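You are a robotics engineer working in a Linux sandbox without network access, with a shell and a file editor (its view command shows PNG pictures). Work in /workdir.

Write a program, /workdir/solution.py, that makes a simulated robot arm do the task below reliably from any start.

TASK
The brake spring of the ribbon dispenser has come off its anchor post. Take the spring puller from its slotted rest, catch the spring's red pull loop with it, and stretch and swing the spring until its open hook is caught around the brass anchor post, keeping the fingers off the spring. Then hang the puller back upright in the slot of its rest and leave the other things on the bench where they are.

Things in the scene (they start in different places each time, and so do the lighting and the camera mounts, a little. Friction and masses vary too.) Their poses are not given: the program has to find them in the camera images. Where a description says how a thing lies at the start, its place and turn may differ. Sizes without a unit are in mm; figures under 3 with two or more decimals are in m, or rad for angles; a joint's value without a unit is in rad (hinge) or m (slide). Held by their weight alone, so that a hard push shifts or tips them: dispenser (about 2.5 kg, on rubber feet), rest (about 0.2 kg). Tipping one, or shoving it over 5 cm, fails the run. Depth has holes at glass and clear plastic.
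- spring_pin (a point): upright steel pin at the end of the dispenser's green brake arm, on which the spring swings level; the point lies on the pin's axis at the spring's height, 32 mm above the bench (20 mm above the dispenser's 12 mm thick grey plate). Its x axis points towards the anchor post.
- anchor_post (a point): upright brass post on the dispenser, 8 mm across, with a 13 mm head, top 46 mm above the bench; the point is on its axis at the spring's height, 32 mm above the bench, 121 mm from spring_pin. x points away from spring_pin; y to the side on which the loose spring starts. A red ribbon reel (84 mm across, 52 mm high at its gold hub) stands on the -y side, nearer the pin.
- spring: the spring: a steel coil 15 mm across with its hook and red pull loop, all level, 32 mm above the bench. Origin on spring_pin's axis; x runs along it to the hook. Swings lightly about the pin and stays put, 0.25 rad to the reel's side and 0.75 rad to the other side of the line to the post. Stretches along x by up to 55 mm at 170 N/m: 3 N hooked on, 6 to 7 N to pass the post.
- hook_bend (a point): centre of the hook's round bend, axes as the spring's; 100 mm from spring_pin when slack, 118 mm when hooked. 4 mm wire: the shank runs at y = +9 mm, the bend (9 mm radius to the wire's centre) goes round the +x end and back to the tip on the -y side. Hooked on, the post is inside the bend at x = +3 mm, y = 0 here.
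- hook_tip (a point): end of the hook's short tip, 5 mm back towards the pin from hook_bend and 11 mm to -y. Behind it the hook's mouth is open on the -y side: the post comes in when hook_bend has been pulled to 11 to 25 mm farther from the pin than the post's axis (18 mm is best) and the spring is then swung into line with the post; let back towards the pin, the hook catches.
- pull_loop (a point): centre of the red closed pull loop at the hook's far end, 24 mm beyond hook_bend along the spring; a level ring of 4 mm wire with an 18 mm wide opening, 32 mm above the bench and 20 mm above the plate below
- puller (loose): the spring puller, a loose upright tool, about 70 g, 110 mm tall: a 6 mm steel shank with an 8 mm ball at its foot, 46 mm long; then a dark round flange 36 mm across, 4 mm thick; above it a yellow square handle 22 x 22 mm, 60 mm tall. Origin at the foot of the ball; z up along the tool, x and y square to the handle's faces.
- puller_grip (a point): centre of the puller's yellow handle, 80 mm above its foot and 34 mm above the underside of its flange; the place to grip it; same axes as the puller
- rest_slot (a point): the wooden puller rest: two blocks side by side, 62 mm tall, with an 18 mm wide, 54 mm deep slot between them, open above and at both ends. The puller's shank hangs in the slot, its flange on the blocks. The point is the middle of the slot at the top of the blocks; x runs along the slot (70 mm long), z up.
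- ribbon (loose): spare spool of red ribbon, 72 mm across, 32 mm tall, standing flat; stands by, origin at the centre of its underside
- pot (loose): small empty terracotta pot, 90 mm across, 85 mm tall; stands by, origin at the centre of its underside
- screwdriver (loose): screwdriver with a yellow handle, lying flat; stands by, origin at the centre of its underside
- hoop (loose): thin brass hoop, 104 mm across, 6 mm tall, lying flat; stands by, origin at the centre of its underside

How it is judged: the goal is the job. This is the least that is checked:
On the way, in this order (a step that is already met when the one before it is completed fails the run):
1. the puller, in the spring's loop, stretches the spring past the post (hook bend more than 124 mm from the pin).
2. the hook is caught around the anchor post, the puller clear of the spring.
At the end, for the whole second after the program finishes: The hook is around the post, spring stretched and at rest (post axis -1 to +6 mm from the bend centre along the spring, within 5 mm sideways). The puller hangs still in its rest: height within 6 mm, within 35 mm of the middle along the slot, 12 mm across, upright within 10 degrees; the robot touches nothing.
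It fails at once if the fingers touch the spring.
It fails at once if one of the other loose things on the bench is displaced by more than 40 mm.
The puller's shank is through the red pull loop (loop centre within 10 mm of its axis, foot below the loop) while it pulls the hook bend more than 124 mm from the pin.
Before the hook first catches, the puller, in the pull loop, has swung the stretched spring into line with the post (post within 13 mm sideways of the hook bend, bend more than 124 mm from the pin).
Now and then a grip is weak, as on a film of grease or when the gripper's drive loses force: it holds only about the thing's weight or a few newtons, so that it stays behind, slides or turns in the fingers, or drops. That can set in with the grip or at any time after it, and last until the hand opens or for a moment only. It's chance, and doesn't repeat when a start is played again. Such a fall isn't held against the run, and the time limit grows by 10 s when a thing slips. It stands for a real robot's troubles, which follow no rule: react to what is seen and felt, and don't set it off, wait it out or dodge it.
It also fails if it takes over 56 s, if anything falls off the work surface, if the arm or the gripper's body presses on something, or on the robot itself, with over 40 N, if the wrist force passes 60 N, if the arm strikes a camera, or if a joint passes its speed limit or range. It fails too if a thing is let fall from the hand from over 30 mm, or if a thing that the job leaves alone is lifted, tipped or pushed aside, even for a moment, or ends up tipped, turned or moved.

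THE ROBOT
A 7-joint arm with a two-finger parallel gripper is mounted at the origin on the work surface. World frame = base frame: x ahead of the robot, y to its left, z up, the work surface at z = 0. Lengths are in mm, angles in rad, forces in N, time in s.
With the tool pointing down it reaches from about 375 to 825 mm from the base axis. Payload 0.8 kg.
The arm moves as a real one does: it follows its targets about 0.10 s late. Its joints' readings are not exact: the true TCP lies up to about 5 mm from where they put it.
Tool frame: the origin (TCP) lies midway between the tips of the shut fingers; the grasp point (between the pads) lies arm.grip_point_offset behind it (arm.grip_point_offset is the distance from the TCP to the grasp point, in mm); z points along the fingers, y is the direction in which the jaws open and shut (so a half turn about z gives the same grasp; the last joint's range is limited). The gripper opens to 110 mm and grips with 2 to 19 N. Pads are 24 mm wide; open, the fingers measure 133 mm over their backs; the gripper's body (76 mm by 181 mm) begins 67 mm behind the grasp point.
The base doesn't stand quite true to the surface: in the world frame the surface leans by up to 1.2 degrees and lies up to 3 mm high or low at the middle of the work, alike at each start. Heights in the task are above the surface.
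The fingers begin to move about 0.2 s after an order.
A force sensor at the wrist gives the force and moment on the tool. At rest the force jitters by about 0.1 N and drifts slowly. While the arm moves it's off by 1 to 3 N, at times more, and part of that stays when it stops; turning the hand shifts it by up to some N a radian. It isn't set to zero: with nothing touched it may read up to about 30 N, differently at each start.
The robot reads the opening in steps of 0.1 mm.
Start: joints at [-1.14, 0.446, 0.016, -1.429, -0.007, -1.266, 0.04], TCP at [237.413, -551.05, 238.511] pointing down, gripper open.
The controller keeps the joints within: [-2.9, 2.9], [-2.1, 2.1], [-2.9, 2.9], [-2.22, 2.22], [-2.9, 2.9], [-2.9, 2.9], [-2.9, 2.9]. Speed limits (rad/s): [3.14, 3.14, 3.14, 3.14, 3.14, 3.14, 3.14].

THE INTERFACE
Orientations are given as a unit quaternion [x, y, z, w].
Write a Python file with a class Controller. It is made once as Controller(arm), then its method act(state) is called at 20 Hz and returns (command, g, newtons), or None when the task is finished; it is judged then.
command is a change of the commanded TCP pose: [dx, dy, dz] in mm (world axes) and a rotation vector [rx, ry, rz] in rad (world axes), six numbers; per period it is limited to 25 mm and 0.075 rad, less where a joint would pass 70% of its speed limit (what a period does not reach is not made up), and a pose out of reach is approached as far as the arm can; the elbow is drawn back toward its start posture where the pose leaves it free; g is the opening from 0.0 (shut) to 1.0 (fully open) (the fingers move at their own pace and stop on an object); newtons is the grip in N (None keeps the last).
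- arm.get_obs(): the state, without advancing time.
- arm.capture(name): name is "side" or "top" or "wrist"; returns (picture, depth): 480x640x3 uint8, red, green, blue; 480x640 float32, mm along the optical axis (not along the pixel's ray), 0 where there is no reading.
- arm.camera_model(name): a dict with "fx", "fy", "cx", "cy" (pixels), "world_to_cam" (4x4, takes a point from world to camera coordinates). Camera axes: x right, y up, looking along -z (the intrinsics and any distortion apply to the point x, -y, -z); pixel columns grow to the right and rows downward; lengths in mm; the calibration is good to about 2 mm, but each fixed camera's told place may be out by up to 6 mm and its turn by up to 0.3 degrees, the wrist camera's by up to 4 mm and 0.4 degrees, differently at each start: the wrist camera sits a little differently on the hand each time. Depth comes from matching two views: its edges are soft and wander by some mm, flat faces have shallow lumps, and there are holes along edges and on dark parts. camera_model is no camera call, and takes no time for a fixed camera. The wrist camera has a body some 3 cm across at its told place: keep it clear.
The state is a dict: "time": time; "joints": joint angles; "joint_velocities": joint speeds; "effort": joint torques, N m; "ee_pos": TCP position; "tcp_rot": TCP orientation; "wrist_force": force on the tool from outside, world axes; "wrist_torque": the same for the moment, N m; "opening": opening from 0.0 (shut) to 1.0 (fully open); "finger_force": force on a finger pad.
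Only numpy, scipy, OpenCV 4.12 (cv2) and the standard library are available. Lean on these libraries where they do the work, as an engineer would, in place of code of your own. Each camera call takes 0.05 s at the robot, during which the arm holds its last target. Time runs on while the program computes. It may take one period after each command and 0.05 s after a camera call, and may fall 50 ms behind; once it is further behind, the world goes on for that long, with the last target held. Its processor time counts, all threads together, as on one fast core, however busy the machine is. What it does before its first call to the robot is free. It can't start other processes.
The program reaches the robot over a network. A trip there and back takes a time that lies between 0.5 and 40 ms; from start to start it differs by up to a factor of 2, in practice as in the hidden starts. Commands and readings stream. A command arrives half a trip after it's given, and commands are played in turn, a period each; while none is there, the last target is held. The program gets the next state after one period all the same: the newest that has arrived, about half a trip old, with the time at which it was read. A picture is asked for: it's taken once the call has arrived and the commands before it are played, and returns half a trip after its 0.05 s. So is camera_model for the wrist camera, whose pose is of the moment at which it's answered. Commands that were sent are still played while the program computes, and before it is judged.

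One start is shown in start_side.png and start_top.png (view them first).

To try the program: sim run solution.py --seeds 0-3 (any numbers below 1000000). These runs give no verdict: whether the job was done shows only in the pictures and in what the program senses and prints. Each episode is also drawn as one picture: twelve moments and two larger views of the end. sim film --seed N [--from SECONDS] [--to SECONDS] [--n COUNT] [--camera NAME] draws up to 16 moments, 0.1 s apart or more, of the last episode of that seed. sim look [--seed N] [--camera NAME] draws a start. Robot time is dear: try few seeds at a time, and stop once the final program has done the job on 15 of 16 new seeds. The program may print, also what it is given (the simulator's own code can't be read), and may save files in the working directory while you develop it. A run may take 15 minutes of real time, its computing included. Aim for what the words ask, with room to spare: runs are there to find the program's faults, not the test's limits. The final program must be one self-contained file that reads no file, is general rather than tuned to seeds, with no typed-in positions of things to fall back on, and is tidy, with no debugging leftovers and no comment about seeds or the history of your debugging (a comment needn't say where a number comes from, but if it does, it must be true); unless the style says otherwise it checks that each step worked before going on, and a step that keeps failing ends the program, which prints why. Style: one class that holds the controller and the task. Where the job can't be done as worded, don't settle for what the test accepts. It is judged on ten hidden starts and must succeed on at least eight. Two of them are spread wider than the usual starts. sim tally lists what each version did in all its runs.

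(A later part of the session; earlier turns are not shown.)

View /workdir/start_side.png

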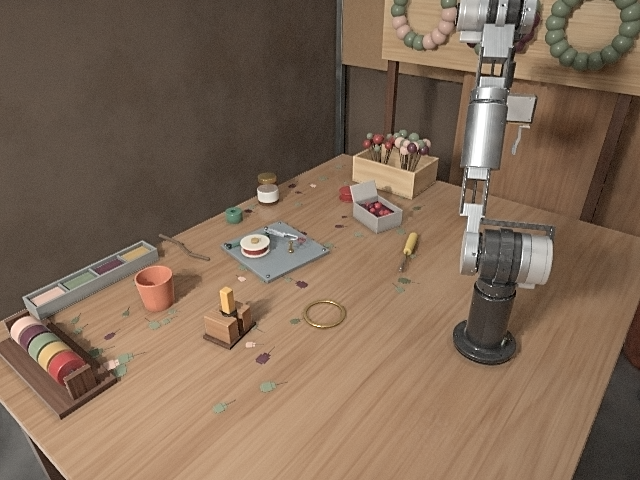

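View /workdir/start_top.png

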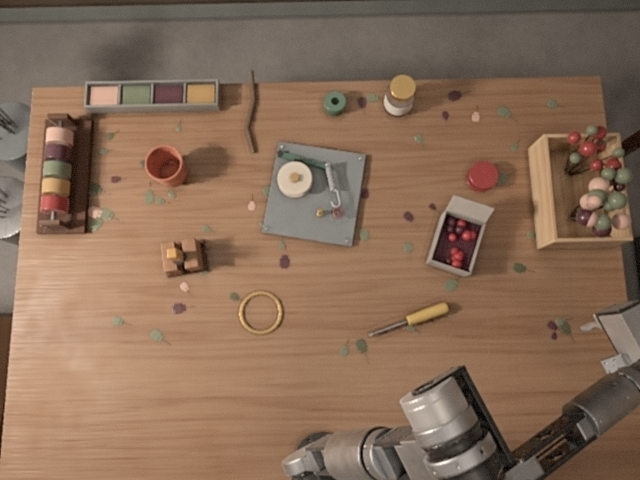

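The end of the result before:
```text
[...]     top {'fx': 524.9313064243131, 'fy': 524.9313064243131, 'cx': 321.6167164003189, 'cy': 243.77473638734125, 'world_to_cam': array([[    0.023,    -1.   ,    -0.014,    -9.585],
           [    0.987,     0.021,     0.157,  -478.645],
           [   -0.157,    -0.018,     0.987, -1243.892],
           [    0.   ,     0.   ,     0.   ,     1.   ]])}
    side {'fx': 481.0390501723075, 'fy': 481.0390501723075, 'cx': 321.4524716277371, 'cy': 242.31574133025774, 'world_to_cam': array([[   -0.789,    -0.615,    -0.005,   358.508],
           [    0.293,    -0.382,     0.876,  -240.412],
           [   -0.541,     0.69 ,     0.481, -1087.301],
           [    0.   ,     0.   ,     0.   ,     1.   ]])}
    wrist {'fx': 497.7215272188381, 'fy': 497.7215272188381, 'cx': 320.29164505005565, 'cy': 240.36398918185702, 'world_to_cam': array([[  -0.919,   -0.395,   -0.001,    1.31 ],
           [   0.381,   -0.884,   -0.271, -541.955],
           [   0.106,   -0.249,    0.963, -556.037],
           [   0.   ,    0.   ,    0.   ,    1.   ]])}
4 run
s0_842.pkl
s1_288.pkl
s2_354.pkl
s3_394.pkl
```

```bash
cd /workdir; cat > u.py <<'E'
import numpy as np,pickle,cv2,glob
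from scipy.spatial.transform import Rotation as R
np.set_printoptions(precision=3,suppress=True)
def cloud(d,m):
    v,u=np.mgrid[:480,:640]
    P=np.stack([(u-m['cx'])/m['fx']*d,-(v-m['cy'])/m['fy']*d,-d],-1)
    T=np.linalg.inv(m['world_to_cam'])
    return P@T[:3,:3].T+T[:3,3]
def hv(z,lo,hi,d):
    c=cv2.applyColorMap(np.clip((z-lo)/(hi-lo)*255,0,255).astype(np.uint8),cv2.COLORMAP_TURBO);c[d==0]=0;return c
E
python3 -c "
from u import *
rows=[]
for f in sorted(glob.glob('d/s*.pkl')):
    D=pickle.load(open(f,'rb'))
    (im,d),m=D['top'];P=cloud(d,m)
    rows.append(cv2.resize(np.hstack([im[110:330,110:530,::-1],hv(P[...,2],-15,120,d)[110:330,110:530]]),None,fx=2,fy=2,interpolation=cv2.INTER_NEAREST))
    st=D['st'];T=np.eye(4);T[:3,:3]=R.from_quat(st['tcp_rot']).as_matrix();T[:3,3]=st['ee_pos']
    print(np.linalg.inv(T)@np.linalg.inv(D['wrist'][1]['world_to_cam']))
    print(np.linalg.inv(m['world_to_cam'])[:3,3],np.linalg.inv(D['side'][1]['world_to_cam'])[:3,3])
print(T)
cv2.imwrite('m.png',np.vstack(rows))
"
```

View /workdir/m.png

```text
[[  -0.       0.963    0.269   72.332]
 [   1.       0.       0.001   -0.655]
 [   0.001    0.269   -0.963 -150.963]
 [   0.       0.       0.       1.   ]]
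[ 253.288  -21.982 1296.872] [-214.891  868.98   749.748]
[[  -0.       0.963    0.269   72.33 ]
 [   1.       0.       0.001   -0.652]
 [   0.001    0.269   -0.963 -150.959]
 [   0.       0.       0.       1.   ]]
[ 277.664  -21.879 1303.412] [-234.73   878.625  735.847]
[[  -0.       0.963    0.269   72.326]
 [   1.       0.       0.001   -0.649]
 [   0.001    0.269   -0.963 -150.963]
 [   0.       0.       0.       1.   ]]
[ 264.646   -5.073 1302.476] [-218.902  872.725  771.487]
[[  -0.       0.963    0.269   72.333]
 [   1.       0.       0.001   -0.653]
 [   0.001    0.269   -0.963 -150.955]
 [   0.       0.       0.       1.   ]]
[ 271.069  -32.374 1275.953] [-214.268  854.776  735.214]
[[   0.396   -0.918   -0.     237.358]
 [  -0.918   -0.396    0.001 -550.68 ]
 [  -0.001   -0.      -1.     237.769]
 [   0.       0.       0.       1.   ]]
```

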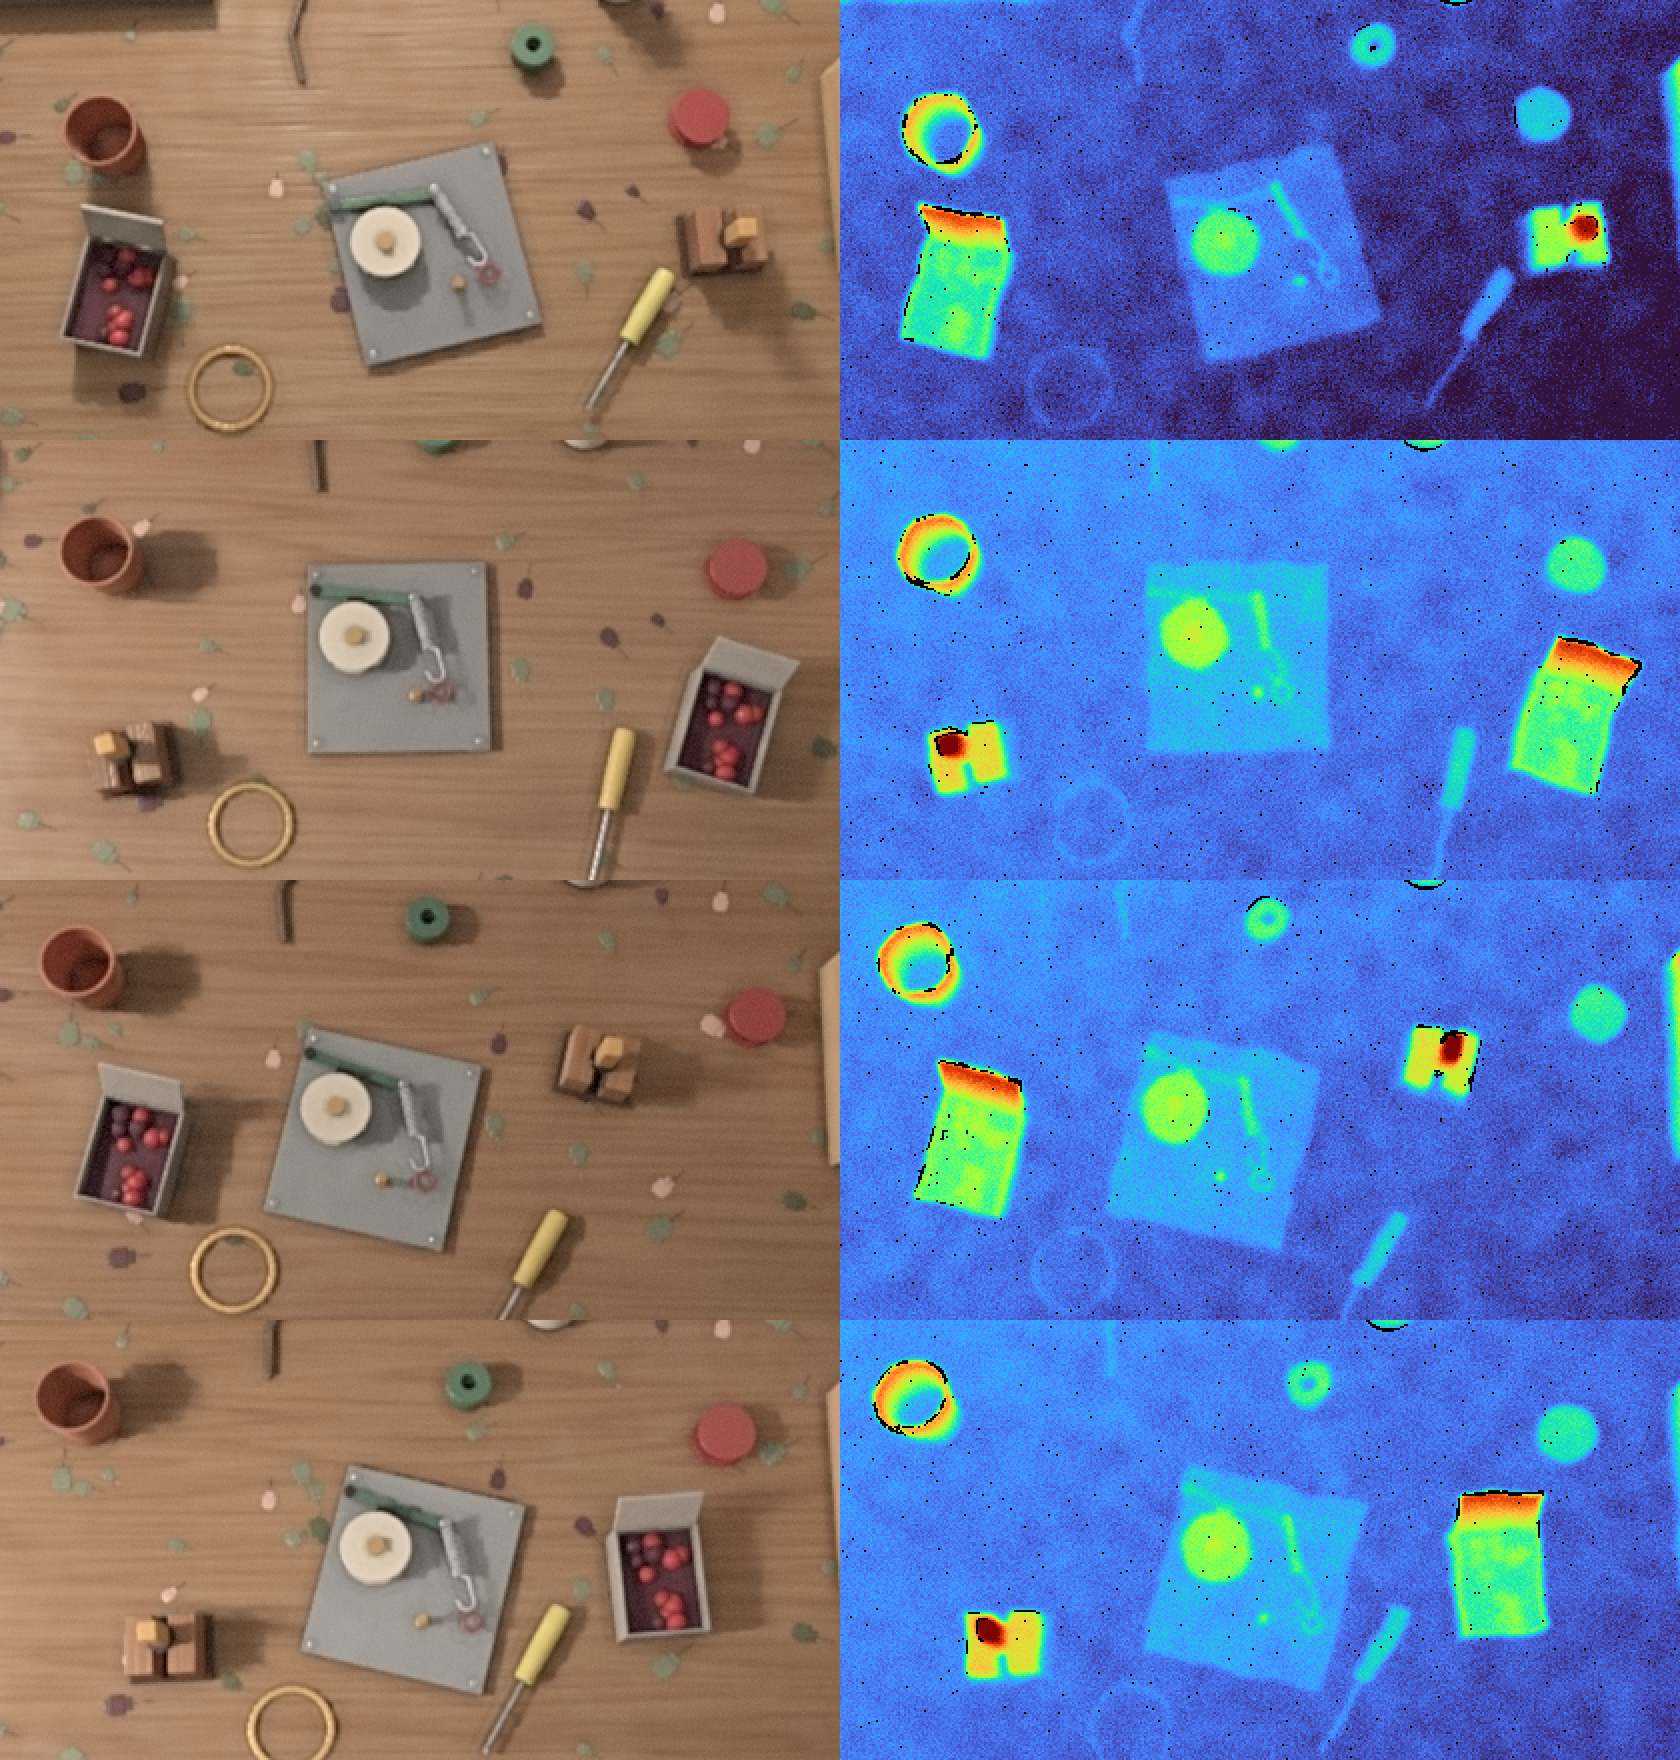

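```bash
cd /workdir; cat > ex1.py <<'E'
import numpy as np, pickle, cv2
from scipy.spatial.transform import Rotation as R
from scipy import ndimage as ndi
def cloud(d,m):
    v,u=np.mgrid[:480,:640]
    P=np.stack([(u-m['cx'])/m['fx']*d,-(v-m['cy'])/m['fy']*d,-d],-1)
    T=np.linalg.inv(m['world_to_cam'])
    return P@T[:3,:3].T+T[:3,3]
def hand(yaw,lean):
    return R.from_euler('z',yaw)*R.from_euler('y',lean)*R.from_euler('x',np.pi)
def big(m):
    l,n=ndi.label(m);return l==1+np.argmax(np.bincount(l.ravel())[1:])
class Controller:
    def __init__(s, arm):
        s.arm=arm; s.gen=None; s.g=1.; s.L=[]; s.log=[]
    def act(s, st):
        s.st=st; s.log.append(st)
        if s.gen is None:
            s.p=np.array(st['ee_pos']);s.r=R.from_quat(st['tcp_rot']);s.gen=s.run()
        c=next(s.gen,None)
        if c is None:
            pickle.dump((s.L,s.log),open(f'/workdir/d/e{s.tag}.pkl','wb'));return None
        return c,s.g,19.
    def wait(s,n):
        for i in range(n): yield np.zeros(6)
    def move(s,p,r,v=350):
        d=p-s.p;w=(r*s.r.inv()).as_rotvec()
        n=int(max(6,np.linalg.norm(d)/v*30,np.linalg.norm(w)/1.3*30))
        t=np.linspace(0,1,n+1)
        for k in np.diff(t*t*(3-2*t)): yield np.r_[d*k,w*k]
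        s.p=np.array(p);s.r=r
        for i in range(10):
            yield np.zeros(6)
            if i in(2,4,6,9):print(i,round(s.st['time'],2),(s.st['ee_pos']-p).round(2),(R.from_quat(s.st['tcp_rot'])*r.inv()).as_rotvec().round(4),s.st['wrist_force'].round(1))
        print('   q',s.st['joints'].round(2))
    def snap(s,name,cam='wrist'):
        im,d=s.arm.capture(cam);m=s.arm.camera_model(cam);s.L.append((name,im,d,m,s.st));return im,d,cloud(d,m)
    def run(s):
        im,d,P=s.snap('top','top')
        ok=(d>0)&(P[...,0]>330)&(P[...,0]<850)&(abs(P[...,1])<480)
        Q=P[ok][::7];k=abs(Q[:,2])<20
        for t in(8,5,4):
            c=np.linalg.lstsq(np.c_[Q[k,:2],np.ones(k.sum())],Q[k,2],rcond=None)[0];k=abs(Q[:,:2]@c[:2]+c[2]-Q[:,2])<t
        H=P[...,2]-P[...,:2]@c[:2]-c[2];print('plane',c)
        hsv=cv2.cvtColor(im,cv2.COLOR_RGB2HSV)
        h=np.median(P[big(ok&(H>105)&(H<140)&(hsv[...,0]>13)&(hsv[...,0]<35)&(hsv[...,1]>100))],0)
        pl=P[big(ok&(H>5)&(H<20)&(hsv[...,1]<50))]
        pc=np.array(cv2.minAreaRect(pl[:,:2].astype('f4'))[0]);print(h,pc);s.tag=int(pc[0])
        yield from s.move(np.r_[pc+[-20,-10],130],hand(0.3,0.));s.snap('disp0')
        yield from s.move(np.r_[pc+[-20,-50],140],hand(1.57,0.35));s.snap('disp')
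        yield from s.move(np.r_[h[:2],170],hand(1.57,0.35));im,d,P=s.snap('rest')
        H=P[...,2]-P[...,:2]@c[:2]-c[2]
        T=P[big((d>0)&(H>118)&(H<135)&(np.linalg.norm(P[...,:2]-h[:2],axis=-1)<30))]
        T=T[T[:,2]>np.median(T[:,2])-2]
        ce,sz,an=cv2.minAreaRect(T[:,:2].astype('f4'));print(ce,sz,an,np.median(T[:,2]))
        yaw=np.radians((an-30)%90+30);r=hand(yaw,.35)
        gp=np.r_[ce,np.median(T[:,2])-40];tcp=gp+r.apply([0,0,11.5]);s.g=.55
        yield from s.move(tcp+[0,0,70],r);s.snap('rest2')
        yield from s.move(tcp,r,150);s.snap('pre')
        s.g=0
        for i in range(24):
            yield np.zeros(6)
            print(round(s.st['opening']*110,1),round(s.st['finger_force'],1),end='; ')
        s.snap('grip')
        yield from s.move(tcp+[0,0,80],r,150);s.snap('lift')
        yield from s.move(np.r_[pc+[-50,-70],tcp[2]+45],hand(1.57,.35));s.snap('over')
        yield from s.move(np.r_[pc+[-50,-60],tcp[2]+30],hand(1.57,.35));s.snap('over2')
        yield from s.move(tcp+[0,0,80],r)
        yield from s.move(tcp,r,100)
        s.g=.6
        yield from s.wait(15)
E
sim run ex1.py --seeds 0-1; ls d pics
```

```text
seed 0: ran (21.47 s, 0.38 s of it while the program computed)
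  peaks (forces smoothed over 0.04 s; joint_speed as a share of its limit): {'wrist_N': 1.3, 'joint_speed': 0.29}
  printed:
    plane [ 0.0113885   0.00901542 -2.53370347]
    [437.65012306 279.59501978 126.30308209] [518.55444336 -12.50126648]
    2 3.06 [-0.3   0.64  1.1 ] [-0.0007 -0.0018  0.004 ] [  6.8  16.9 -31.1]
    4 3.16 [-0.25 -0.27  0.96] [-0.0007 -0.0016  0.0017] [  6.4  16.5 -31.7]
    6 3.26 [-0.15 -0.59  0.9 ] [-0.0005 -0.0016  0.0005] [  6.7  16.8 -31.1]
    9 3.41 [-0.04 -0.56  0.81] [-0.0001 -0.0015  0.0001] [  6.2  16.5 -31.2]
       q [-0.21  0.33  0.26 -1.9  -0.1  -0.93 -0.21]
    2 5.16 [2.42 0.14 0.33] [ 0.0032 -0.0014 -0.0023] [  6.5  13.3 -31.1]
    4 5.26 [ 1.69 -0.53  0.69] [ 0.0009 -0.001   0.0005] [  7.4  13.3 -30.1]
    6 5.36 [ 0.76 -0.54  0.66] [ 0.001  -0.0003  0.0004] [  7.4  14.  -30.1]
    9 5.51 [-0.58 -0.55  0.61] [0.0009 0.0007 0.0004] [  7.3  13.5 -30.2]
       q [-0.01  0.35  0.15 -1.92 -0.48 -0.98 -1.15]
    2 7.22 [-1.08  1.34  0.97] [ 0.0035 -0.0001  0.0045] [  7.3  14.5 -30.5]
    4 7.32 [-0.61 -0.02  0.95] [ 0.0018 -0.0004  0.    ] [  7.8  13.7 -30.5]
    6 7.42 [-0.3  -0.97  1.  ] [ 0.0006  0.0001 -0.0015] [  7.2  13.7 -30.5]
    9 7.57 [-0.05 -0.88  0.88] [ 0.0009  0.0001 -0.0012] [  7.8  13.8 -30.5]
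       q [ 0.63  0.46  0.16 -1.65 -0.33 -1.3  -0.66]
    (436.09814453125, 278.6399230957031) (22.74668312072754, 19.934581756591797) 89.88082885742188 132.59814130963613
    2 8.21 [0.74 0.   1.12] [ 0.0019 -0.0007 -0.0009] [  6.8  13.9 -30.2]
    4 8.31 [ 0.4  -0.13  0.85] [ 0.0019 -0.0007 -0.0003] [  7.2  13.6 -30. ]
    6 8.41 [-0.09 -0.42  0.69] [ 0.0014 -0.0001  0.    ] [  7.1  13.6 -30. ]
    9 8.56 [-0.78 -1.05  0.17] [0.0001 0.0013 0.0001] [  7.6  13.8 -30.1]
       q [ 0.68  0.48  0.09 -1.68 -0.31 -1.25 -0.67]
    2 9.52 [ 0.14 -0.78  0.49] [-0.0003 -0.0002  0.0004] [  7.4  13.7 -30.8]
    4 9.62 [-0.04 -0.92  0.59] [ 0.0001 -0.0008 -0.0007] [  7.8  13.6 -30.2]
    6 9.72 [-0.43 -1.1   0.69] [ 0.0003 -0.0002 -0.0004] [  7.2  13.4 -30.4]
    9 9.87 [-1.08 -1.55  0.2 ] [-0.0006  0.0014 -0.0002] [  7.3  13.5 -30.4]
       q [ 0.73  0.58  0.01 -1.72 -0.29 -1.11 -0.66]
    60.5 0.0; 60.5 0.0; 60.5 0.0; 60.5 0.0; 59.5 0.0; 54.7 0.0; 48.4 0.0; 41.7 0.0; 34.6 0.0; 27.5 0.0; 22.6 18.8; 22.6 18.8; 22.6 18.8; 22.6 18.8; 22.6 18.8; 22.6 18.8; 22.6 18.8; 22.6 18.8; 22.6 18.8; 22.6 18.8; 22.6 18.8; 22.6 18.8; 22.6 18.8; 22.6 18.8; 2 12.22 [ 0.28 -0.14  0.98] [ 0.0025 -0.0011  0.    ] [  7.3  14.1 -31. ]
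    4 12.32 [ 0.04 -0.34  1.09] [ 0.0021 -0.0006  0.    ] [  7.2  14.2 -31.1]
    6 12.43 [-0.08 -0.48  1.17] [ 0.0019 -0.0005 -0.    ] [  7.3  14.3 -31.3]
    9 12.57 [-0.14 -0.55  1.37] [ 0.002  -0.0006 -0.0001] [  7.4  14.2 -30.9]
       q [ 0.78  0.49 -0.06 -1.64 -0.24 -1.26 -0.74]
    2 14.33 [ 0.46 -0.57  2.22] [ 0.002  -0.0034 -0.0022] [  7.4  13.7 -30.8]
    4 14.43 [ 0.13 -1.31  1.82] [ 0.0012 -0.0023 -0.0023] [  7.5  13.5 -31.5]
    6 14.53 [-0.15 -1.91  1.65] [ 0.0004 -0.0016 -0.0025] [  7.7  13.6 -30.6]
    9 14.68 [-0.04 -1.19  1.17] [ 0.0009 -0.0005 -0.0001] [  7.4  14.  -31.2]
       q [ 0.3   0.39 -0.27 -1.94 -0.32 -0.87 -1.31]
    2 15.24 [-0.69 -1.43  0.13] [ 0.0013  0.0023 -0.0017] [  7.8  14.2 -31.2]
    4 15.34 [-0.42 -1.13  0.14] [ 0.0011  0.0014 -0.0013] [  7.4  13.6 -31. ]
    6 15.44 [-0.32 -0.93  0.12] [ 0.001   0.0013 -0.001 ] [  7.4  13.6 -30.8]
    9 15.59 [-0.15 -0.49  0.05] [ 0.001   0.0013 -0.0001] [  7.4  13.4 -30.8]
       q [ 0.31  0.41 -0.26 -1.95 -0.33 -0.84 -1.28]
    2 17.35 [-1.07 -0.6   0.72] [0.0011 0.0003 0.0027] [  7.5  13.7 -31.3]
    4 17.45 [-1.19  0.1   0.51] [0.0015 0.0011 0.0025] [  7.2  13.4 -31.2]
    6 17.55 [-1.26  0.85  0.38] [0.0023 0.0014 0.0026] [  7.3  13.7 -31.7]
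    9 17.7 [-0.59  0.22  0.56] [0.0019 0.0004 0.0002] [  6.9  13.6 -31.3]
       q [ 0.79  0.49 -0.06 -1.64 -0.24 -1.26 -0.74]
    2 19.05 [-0.1  -0.44  0.77] [ 0.0013  0.0002 -0.0003] [  7.5  13.4 -30.1]
    4 19.15 [ 0.09 -0.48  0.83] [ 0.0014 -0.0007 -0.0003] [  7.8  13.6 -30.9]
    6 19.25 [ 0.17 -0.62  0.94] [ 0.001  -0.0012 -0.0004] [  7.4  13.9 -30.9]
    9 19.4 [ 0.09 -0.85  0.79] [ 0.0003 -0.0009 -0.0003] [  7.3  13.4 -30.8]
       q [ 0.8   0.59 -0.09 -1.7  -0.24 -1.1  -0.71]
seed 1: ran (21.13 s, 0.57 s of it while the program computed)
  peaks (forces smoothed over 0.04 s; joint_speed as a share of its limit): {'wrist_N': 10.94, 'joint_speed': 0.29}
  printed:
    plane [ 1.24306885e-02  1.33195229e-02 -1.27479029e+01]
    [ 521.83285573 -382.83507931  109.48483689] [523.74237061 -17.5776062 ]
    2 3.05 [-0.26  0.61  1.07] [-0.0007 -0.0018  0.0039] [  3.3 -15.3  -8.1]
    4 3.15 [-0.23 -0.3   0.95] [-0.0007 -0.0016  0.0015] [  3.5 -14.8  -7.8]
    6 3.25 [-0.14 -0.59  0.89] [-0.0004 -0.0016  0.0004] [  3.6 -14.7  -8.2]
    9 3.4 [-0.03 -0.55  0.82] [-0.0001 -0.0016  0.0001] [  3.3 -14.9  -7.6]
       q [-0.22  0.34  0.25 -1.88 -0.1  -0.93 -0.22]
    2 5.2 [2.35 0.01 0.36] [ 0.0029 -0.0013 -0.0019] [  1.3 -13.5  -8.4]
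    4 5.3 [ 1.61 -0.56  0.7 ] [ 0.0009 -0.001   0.0004] [  1.4 -13.9  -8.4]
    6 5.4 [ 0.68 -0.54  0.65] [ 0.001  -0.0002  0.0004] [  1.3 -14.   -8.6]
    9 5.55 [-0.66 -0.55  0.61] [0.0009 0.0008 0.0004] [  1.7 -13.9  -8.3]
       q [-0.02  0.36  0.15 -1.9  -0.49 -0.98 -1.16]
    2 7.13 [0.21 0.56 1.14] [ 0.0011 -0.0011  0.001 ] [  1.2 -13.5  -8.2]
    4 7.23 [-0.72 -0.68  0.97] [ 0.0017 -0.0005 -0.0009] [  1.3 -14.4  -9. ]
    6 7.33 [-1.17 -1.3   0.95] [ 0.0016 -0.     -0.0022] [  1.1 -13.9  -8.6]
    9 7.48 [-0.89 -0.98  0.81] [ 0.0019  0.0006 -0.0017] [  1.1 -13.8  -8.5]
       q [-0.45  0.51 -0.03 -1.58 -0.37 -0.92 -1.83]
    (521.8880615234375, -396.1888732910156) (22.06049919128418, 22.75924301147461) 86.869873046875 118.79078498192888
    2 8.14 [ 0.05  1.34 -1.54] [0.0036 0.0046 0.0034] [  1.7 -13.7  -8.7]
    4 8.24 [ 0.04 -0.13 -0.69] [0.0024 0.0018 0.0002] [  1.3 -13.4  -8.7]
    6 8.34 [-0.63 -1.24 -0.28] [ 0.0021  0.0005 -0.0033] [  1.7 -14.3  -8.7]
    9 8.49 [-0.97 -1.63  0.16] [ 0.0018  0.0002 -0.0034] [  1.7 -13.7  -8.8]
       q [-0.44  0.58 -0.08 -1.57 -0.36 -0.88 -1.8 ]
    2 9.43 [-0.15 -0.43  0.38] [0.0012 0.0012 0.0008] [  1.3 -13.6  -8.8]
    4 9.53 [-0.27 -0.58  0.61] [ 0.0006  0.0005 -0.0004] [  1.4 -14.   -8.7]
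    6 9.62 [-0.4  -0.39  0.68] [ 0.0011  0.0002 -0.0007] [  1.6 -14.   -8.2]
    9 9.78 [-0.63 -0.16  0.75] [ 0.0015  0.0003 -0.0005] [  1.4 -13.8  -8.1]
       q [-0.4   0.67 -0.13 -1.61 -0.35 -0.74 -1.76]
    60.5 0.0; 60.5 0.0; 60.5 0.0; 60.5 0.0; 58.9 0.0; 53.8 0.0; 47.3 0.0; 40.5 0.0; 33.6 17.6; 29.3 20.3; 21.9 42.0; 21.9 42.3; 21.9 42.3; 21.9 42.3; 21.9 42.3; 21.9 42.4; 21.9 42.5; 21.9 42.5; 21.9 42.6; 21.9 42.6; 21.9 42.6; 21.9 42.6; 21.9 42.6; 21.9 42.7; 2 12.16 [ 0.37 -0.25  1.06] [ 0.0011 -0.0011  0.0004] [  1.8 -13.8  -9.5]
    4 12.26 [ 0.25 -0.14  1.01] [ 0.0016 -0.0007  0.0004] [  1.6 -13.6  -9.2]
    6 12.36 [ 0.26 -0.06  0.96] [ 0.0019 -0.0008  0.0004] [  1.7 -13.7  -9.3]
    9 12.51 [0.29 0.05 0.9 ] [ 0.0023 -0.0009  0.0005] [  1.5 -13.8  -9. ]
       q [-0.39  0.58 -0.14 -1.54 -0.3  -0.89 -1.84]
    2 14.1 [ 1.08 -1.24  1.44] [ 0.0017 -0.0025 -0.0012] [  1.2 -13.4  -9.1]
    4 14.2 [ 0.84 -0.83  1.29] [ 0.0016 -0.002  -0.0007] [  1.7 -13.7  -9.1]
    6 14.3 [ 0.79 -0.4   1.22] [ 0.0016 -0.0018  0.0003] [  1.5 -13.8  -9.2]
    9 14.45 [0.86 0.69 1.13] [ 0.002  -0.0017  0.002 ] [  0.6 -13.5  -9.6]
       q [ 0.21  0.4  -0.18 -1.96 -0.38 -0.84 -1.27]
    2 15.03 [-0.48  0.42  0.45] [0.0026 0.0015 0.001 ] [  1.6 -14.4  -9.4]
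    4 15.13 [-0.48 -0.11  0.53] [0.0018 0.0008 0.0002] [  1.4 -14.4  -9.1]
    6 15.23 [-0.53 -0.52  0.69] [ 0.0012  0.0004 -0.0004] [  1.2 -14.1  -9.3]
    9 15.38 [-0.64 -0.79  0.61] [ 0.0004  0.0005 -0.0007] [  1.8 -14.5  -9.2]
       q [ 0.24  0.43 -0.19 -1.97 -0.38 -0.81 -1.24]
    2 17.02 [-1.74 -1.18  0.34] [ 0.0002  0.0016 -0.0024] [  1.6 -14.   -9.1]
    4 17.12 [-0.73 -0.06  0.12] [ 0.0016  0.0014 -0.0002] [  1.6 -13.7  -9.5]
    6 17.22 [-0.18  0.39  0.11] [0.002  0.001  0.0007] [  1.4 -13.5  -9.4]
    9 17.37 [0.11 0.27 0.24] [0.0022 0.0004 0.0007] [  1.7 -13.9  -9.7]
       q [-0.37  0.59 -0.17 -1.54 -0.28 -0.89 -1.86]
    2 18.72 [ 0.55 -1.17  2.6 ] [-0.0009 -0.0019  0.0006] [  1.2 -13.   -3.5]
    4 18.82 [ 0.58 -1.18  2.61] [-0.0011 -0.0019  0.0007] [  0.9 -12.9  -3.4]
    6 18.92 [ 0.58 -1.2   2.61] [-0.0013 -0.0019  0.0007] [  1.  -13.1  -3.4]
    9 19.07 [ 0.58 -1.2   2.61] [-0.0015 -0.0018  0.0008] [  1.2 -12.9  -3.3]
       q [-0.36  0.69 -0.18 -1.6  -0.3  -0.73 -1.8 ]
seed 0 drawn, picture: /workdir/pics/film_6_0.png
seed 1 drawn, picture: /workdir/pics/film_6_1.png
2 run
d:
e518.pkl
e523.pkl
s0_842.pkl
s1_288.pkl
s2_354.pkl
s3_394.pkl

pics:
film_6_0.png
film_6_1.png
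look_1.png
look_2.png
look_3.png
look_4.png
look_5.png
look_6.png
look_7.png
```

```bash
cd /workdir; python3 -c "
from u import *
for t in (518,523):
  L,log=pickle.load(open(f'd/e{t}.pkl','rb'))
  I=[l[1][...,::-1] for l in L[1:]]
  cv2.imwrite(f'm{t}.png',np.vstack([np.hstack(I[i:i+3]) for i in (0,3,6)]))
  I=[hv(cloud(l[2],l[3])[...,2],-10,150,l[2]) for l in L[1:]]
  cv2.imwrite(f'h{t}.png',np.vstack([np.hstack(I[i:i+3]) for i in (0,3,6)]))
"
```

View /workdir/m518.png

View /workdir/h518.png

View /workdir/m523.png

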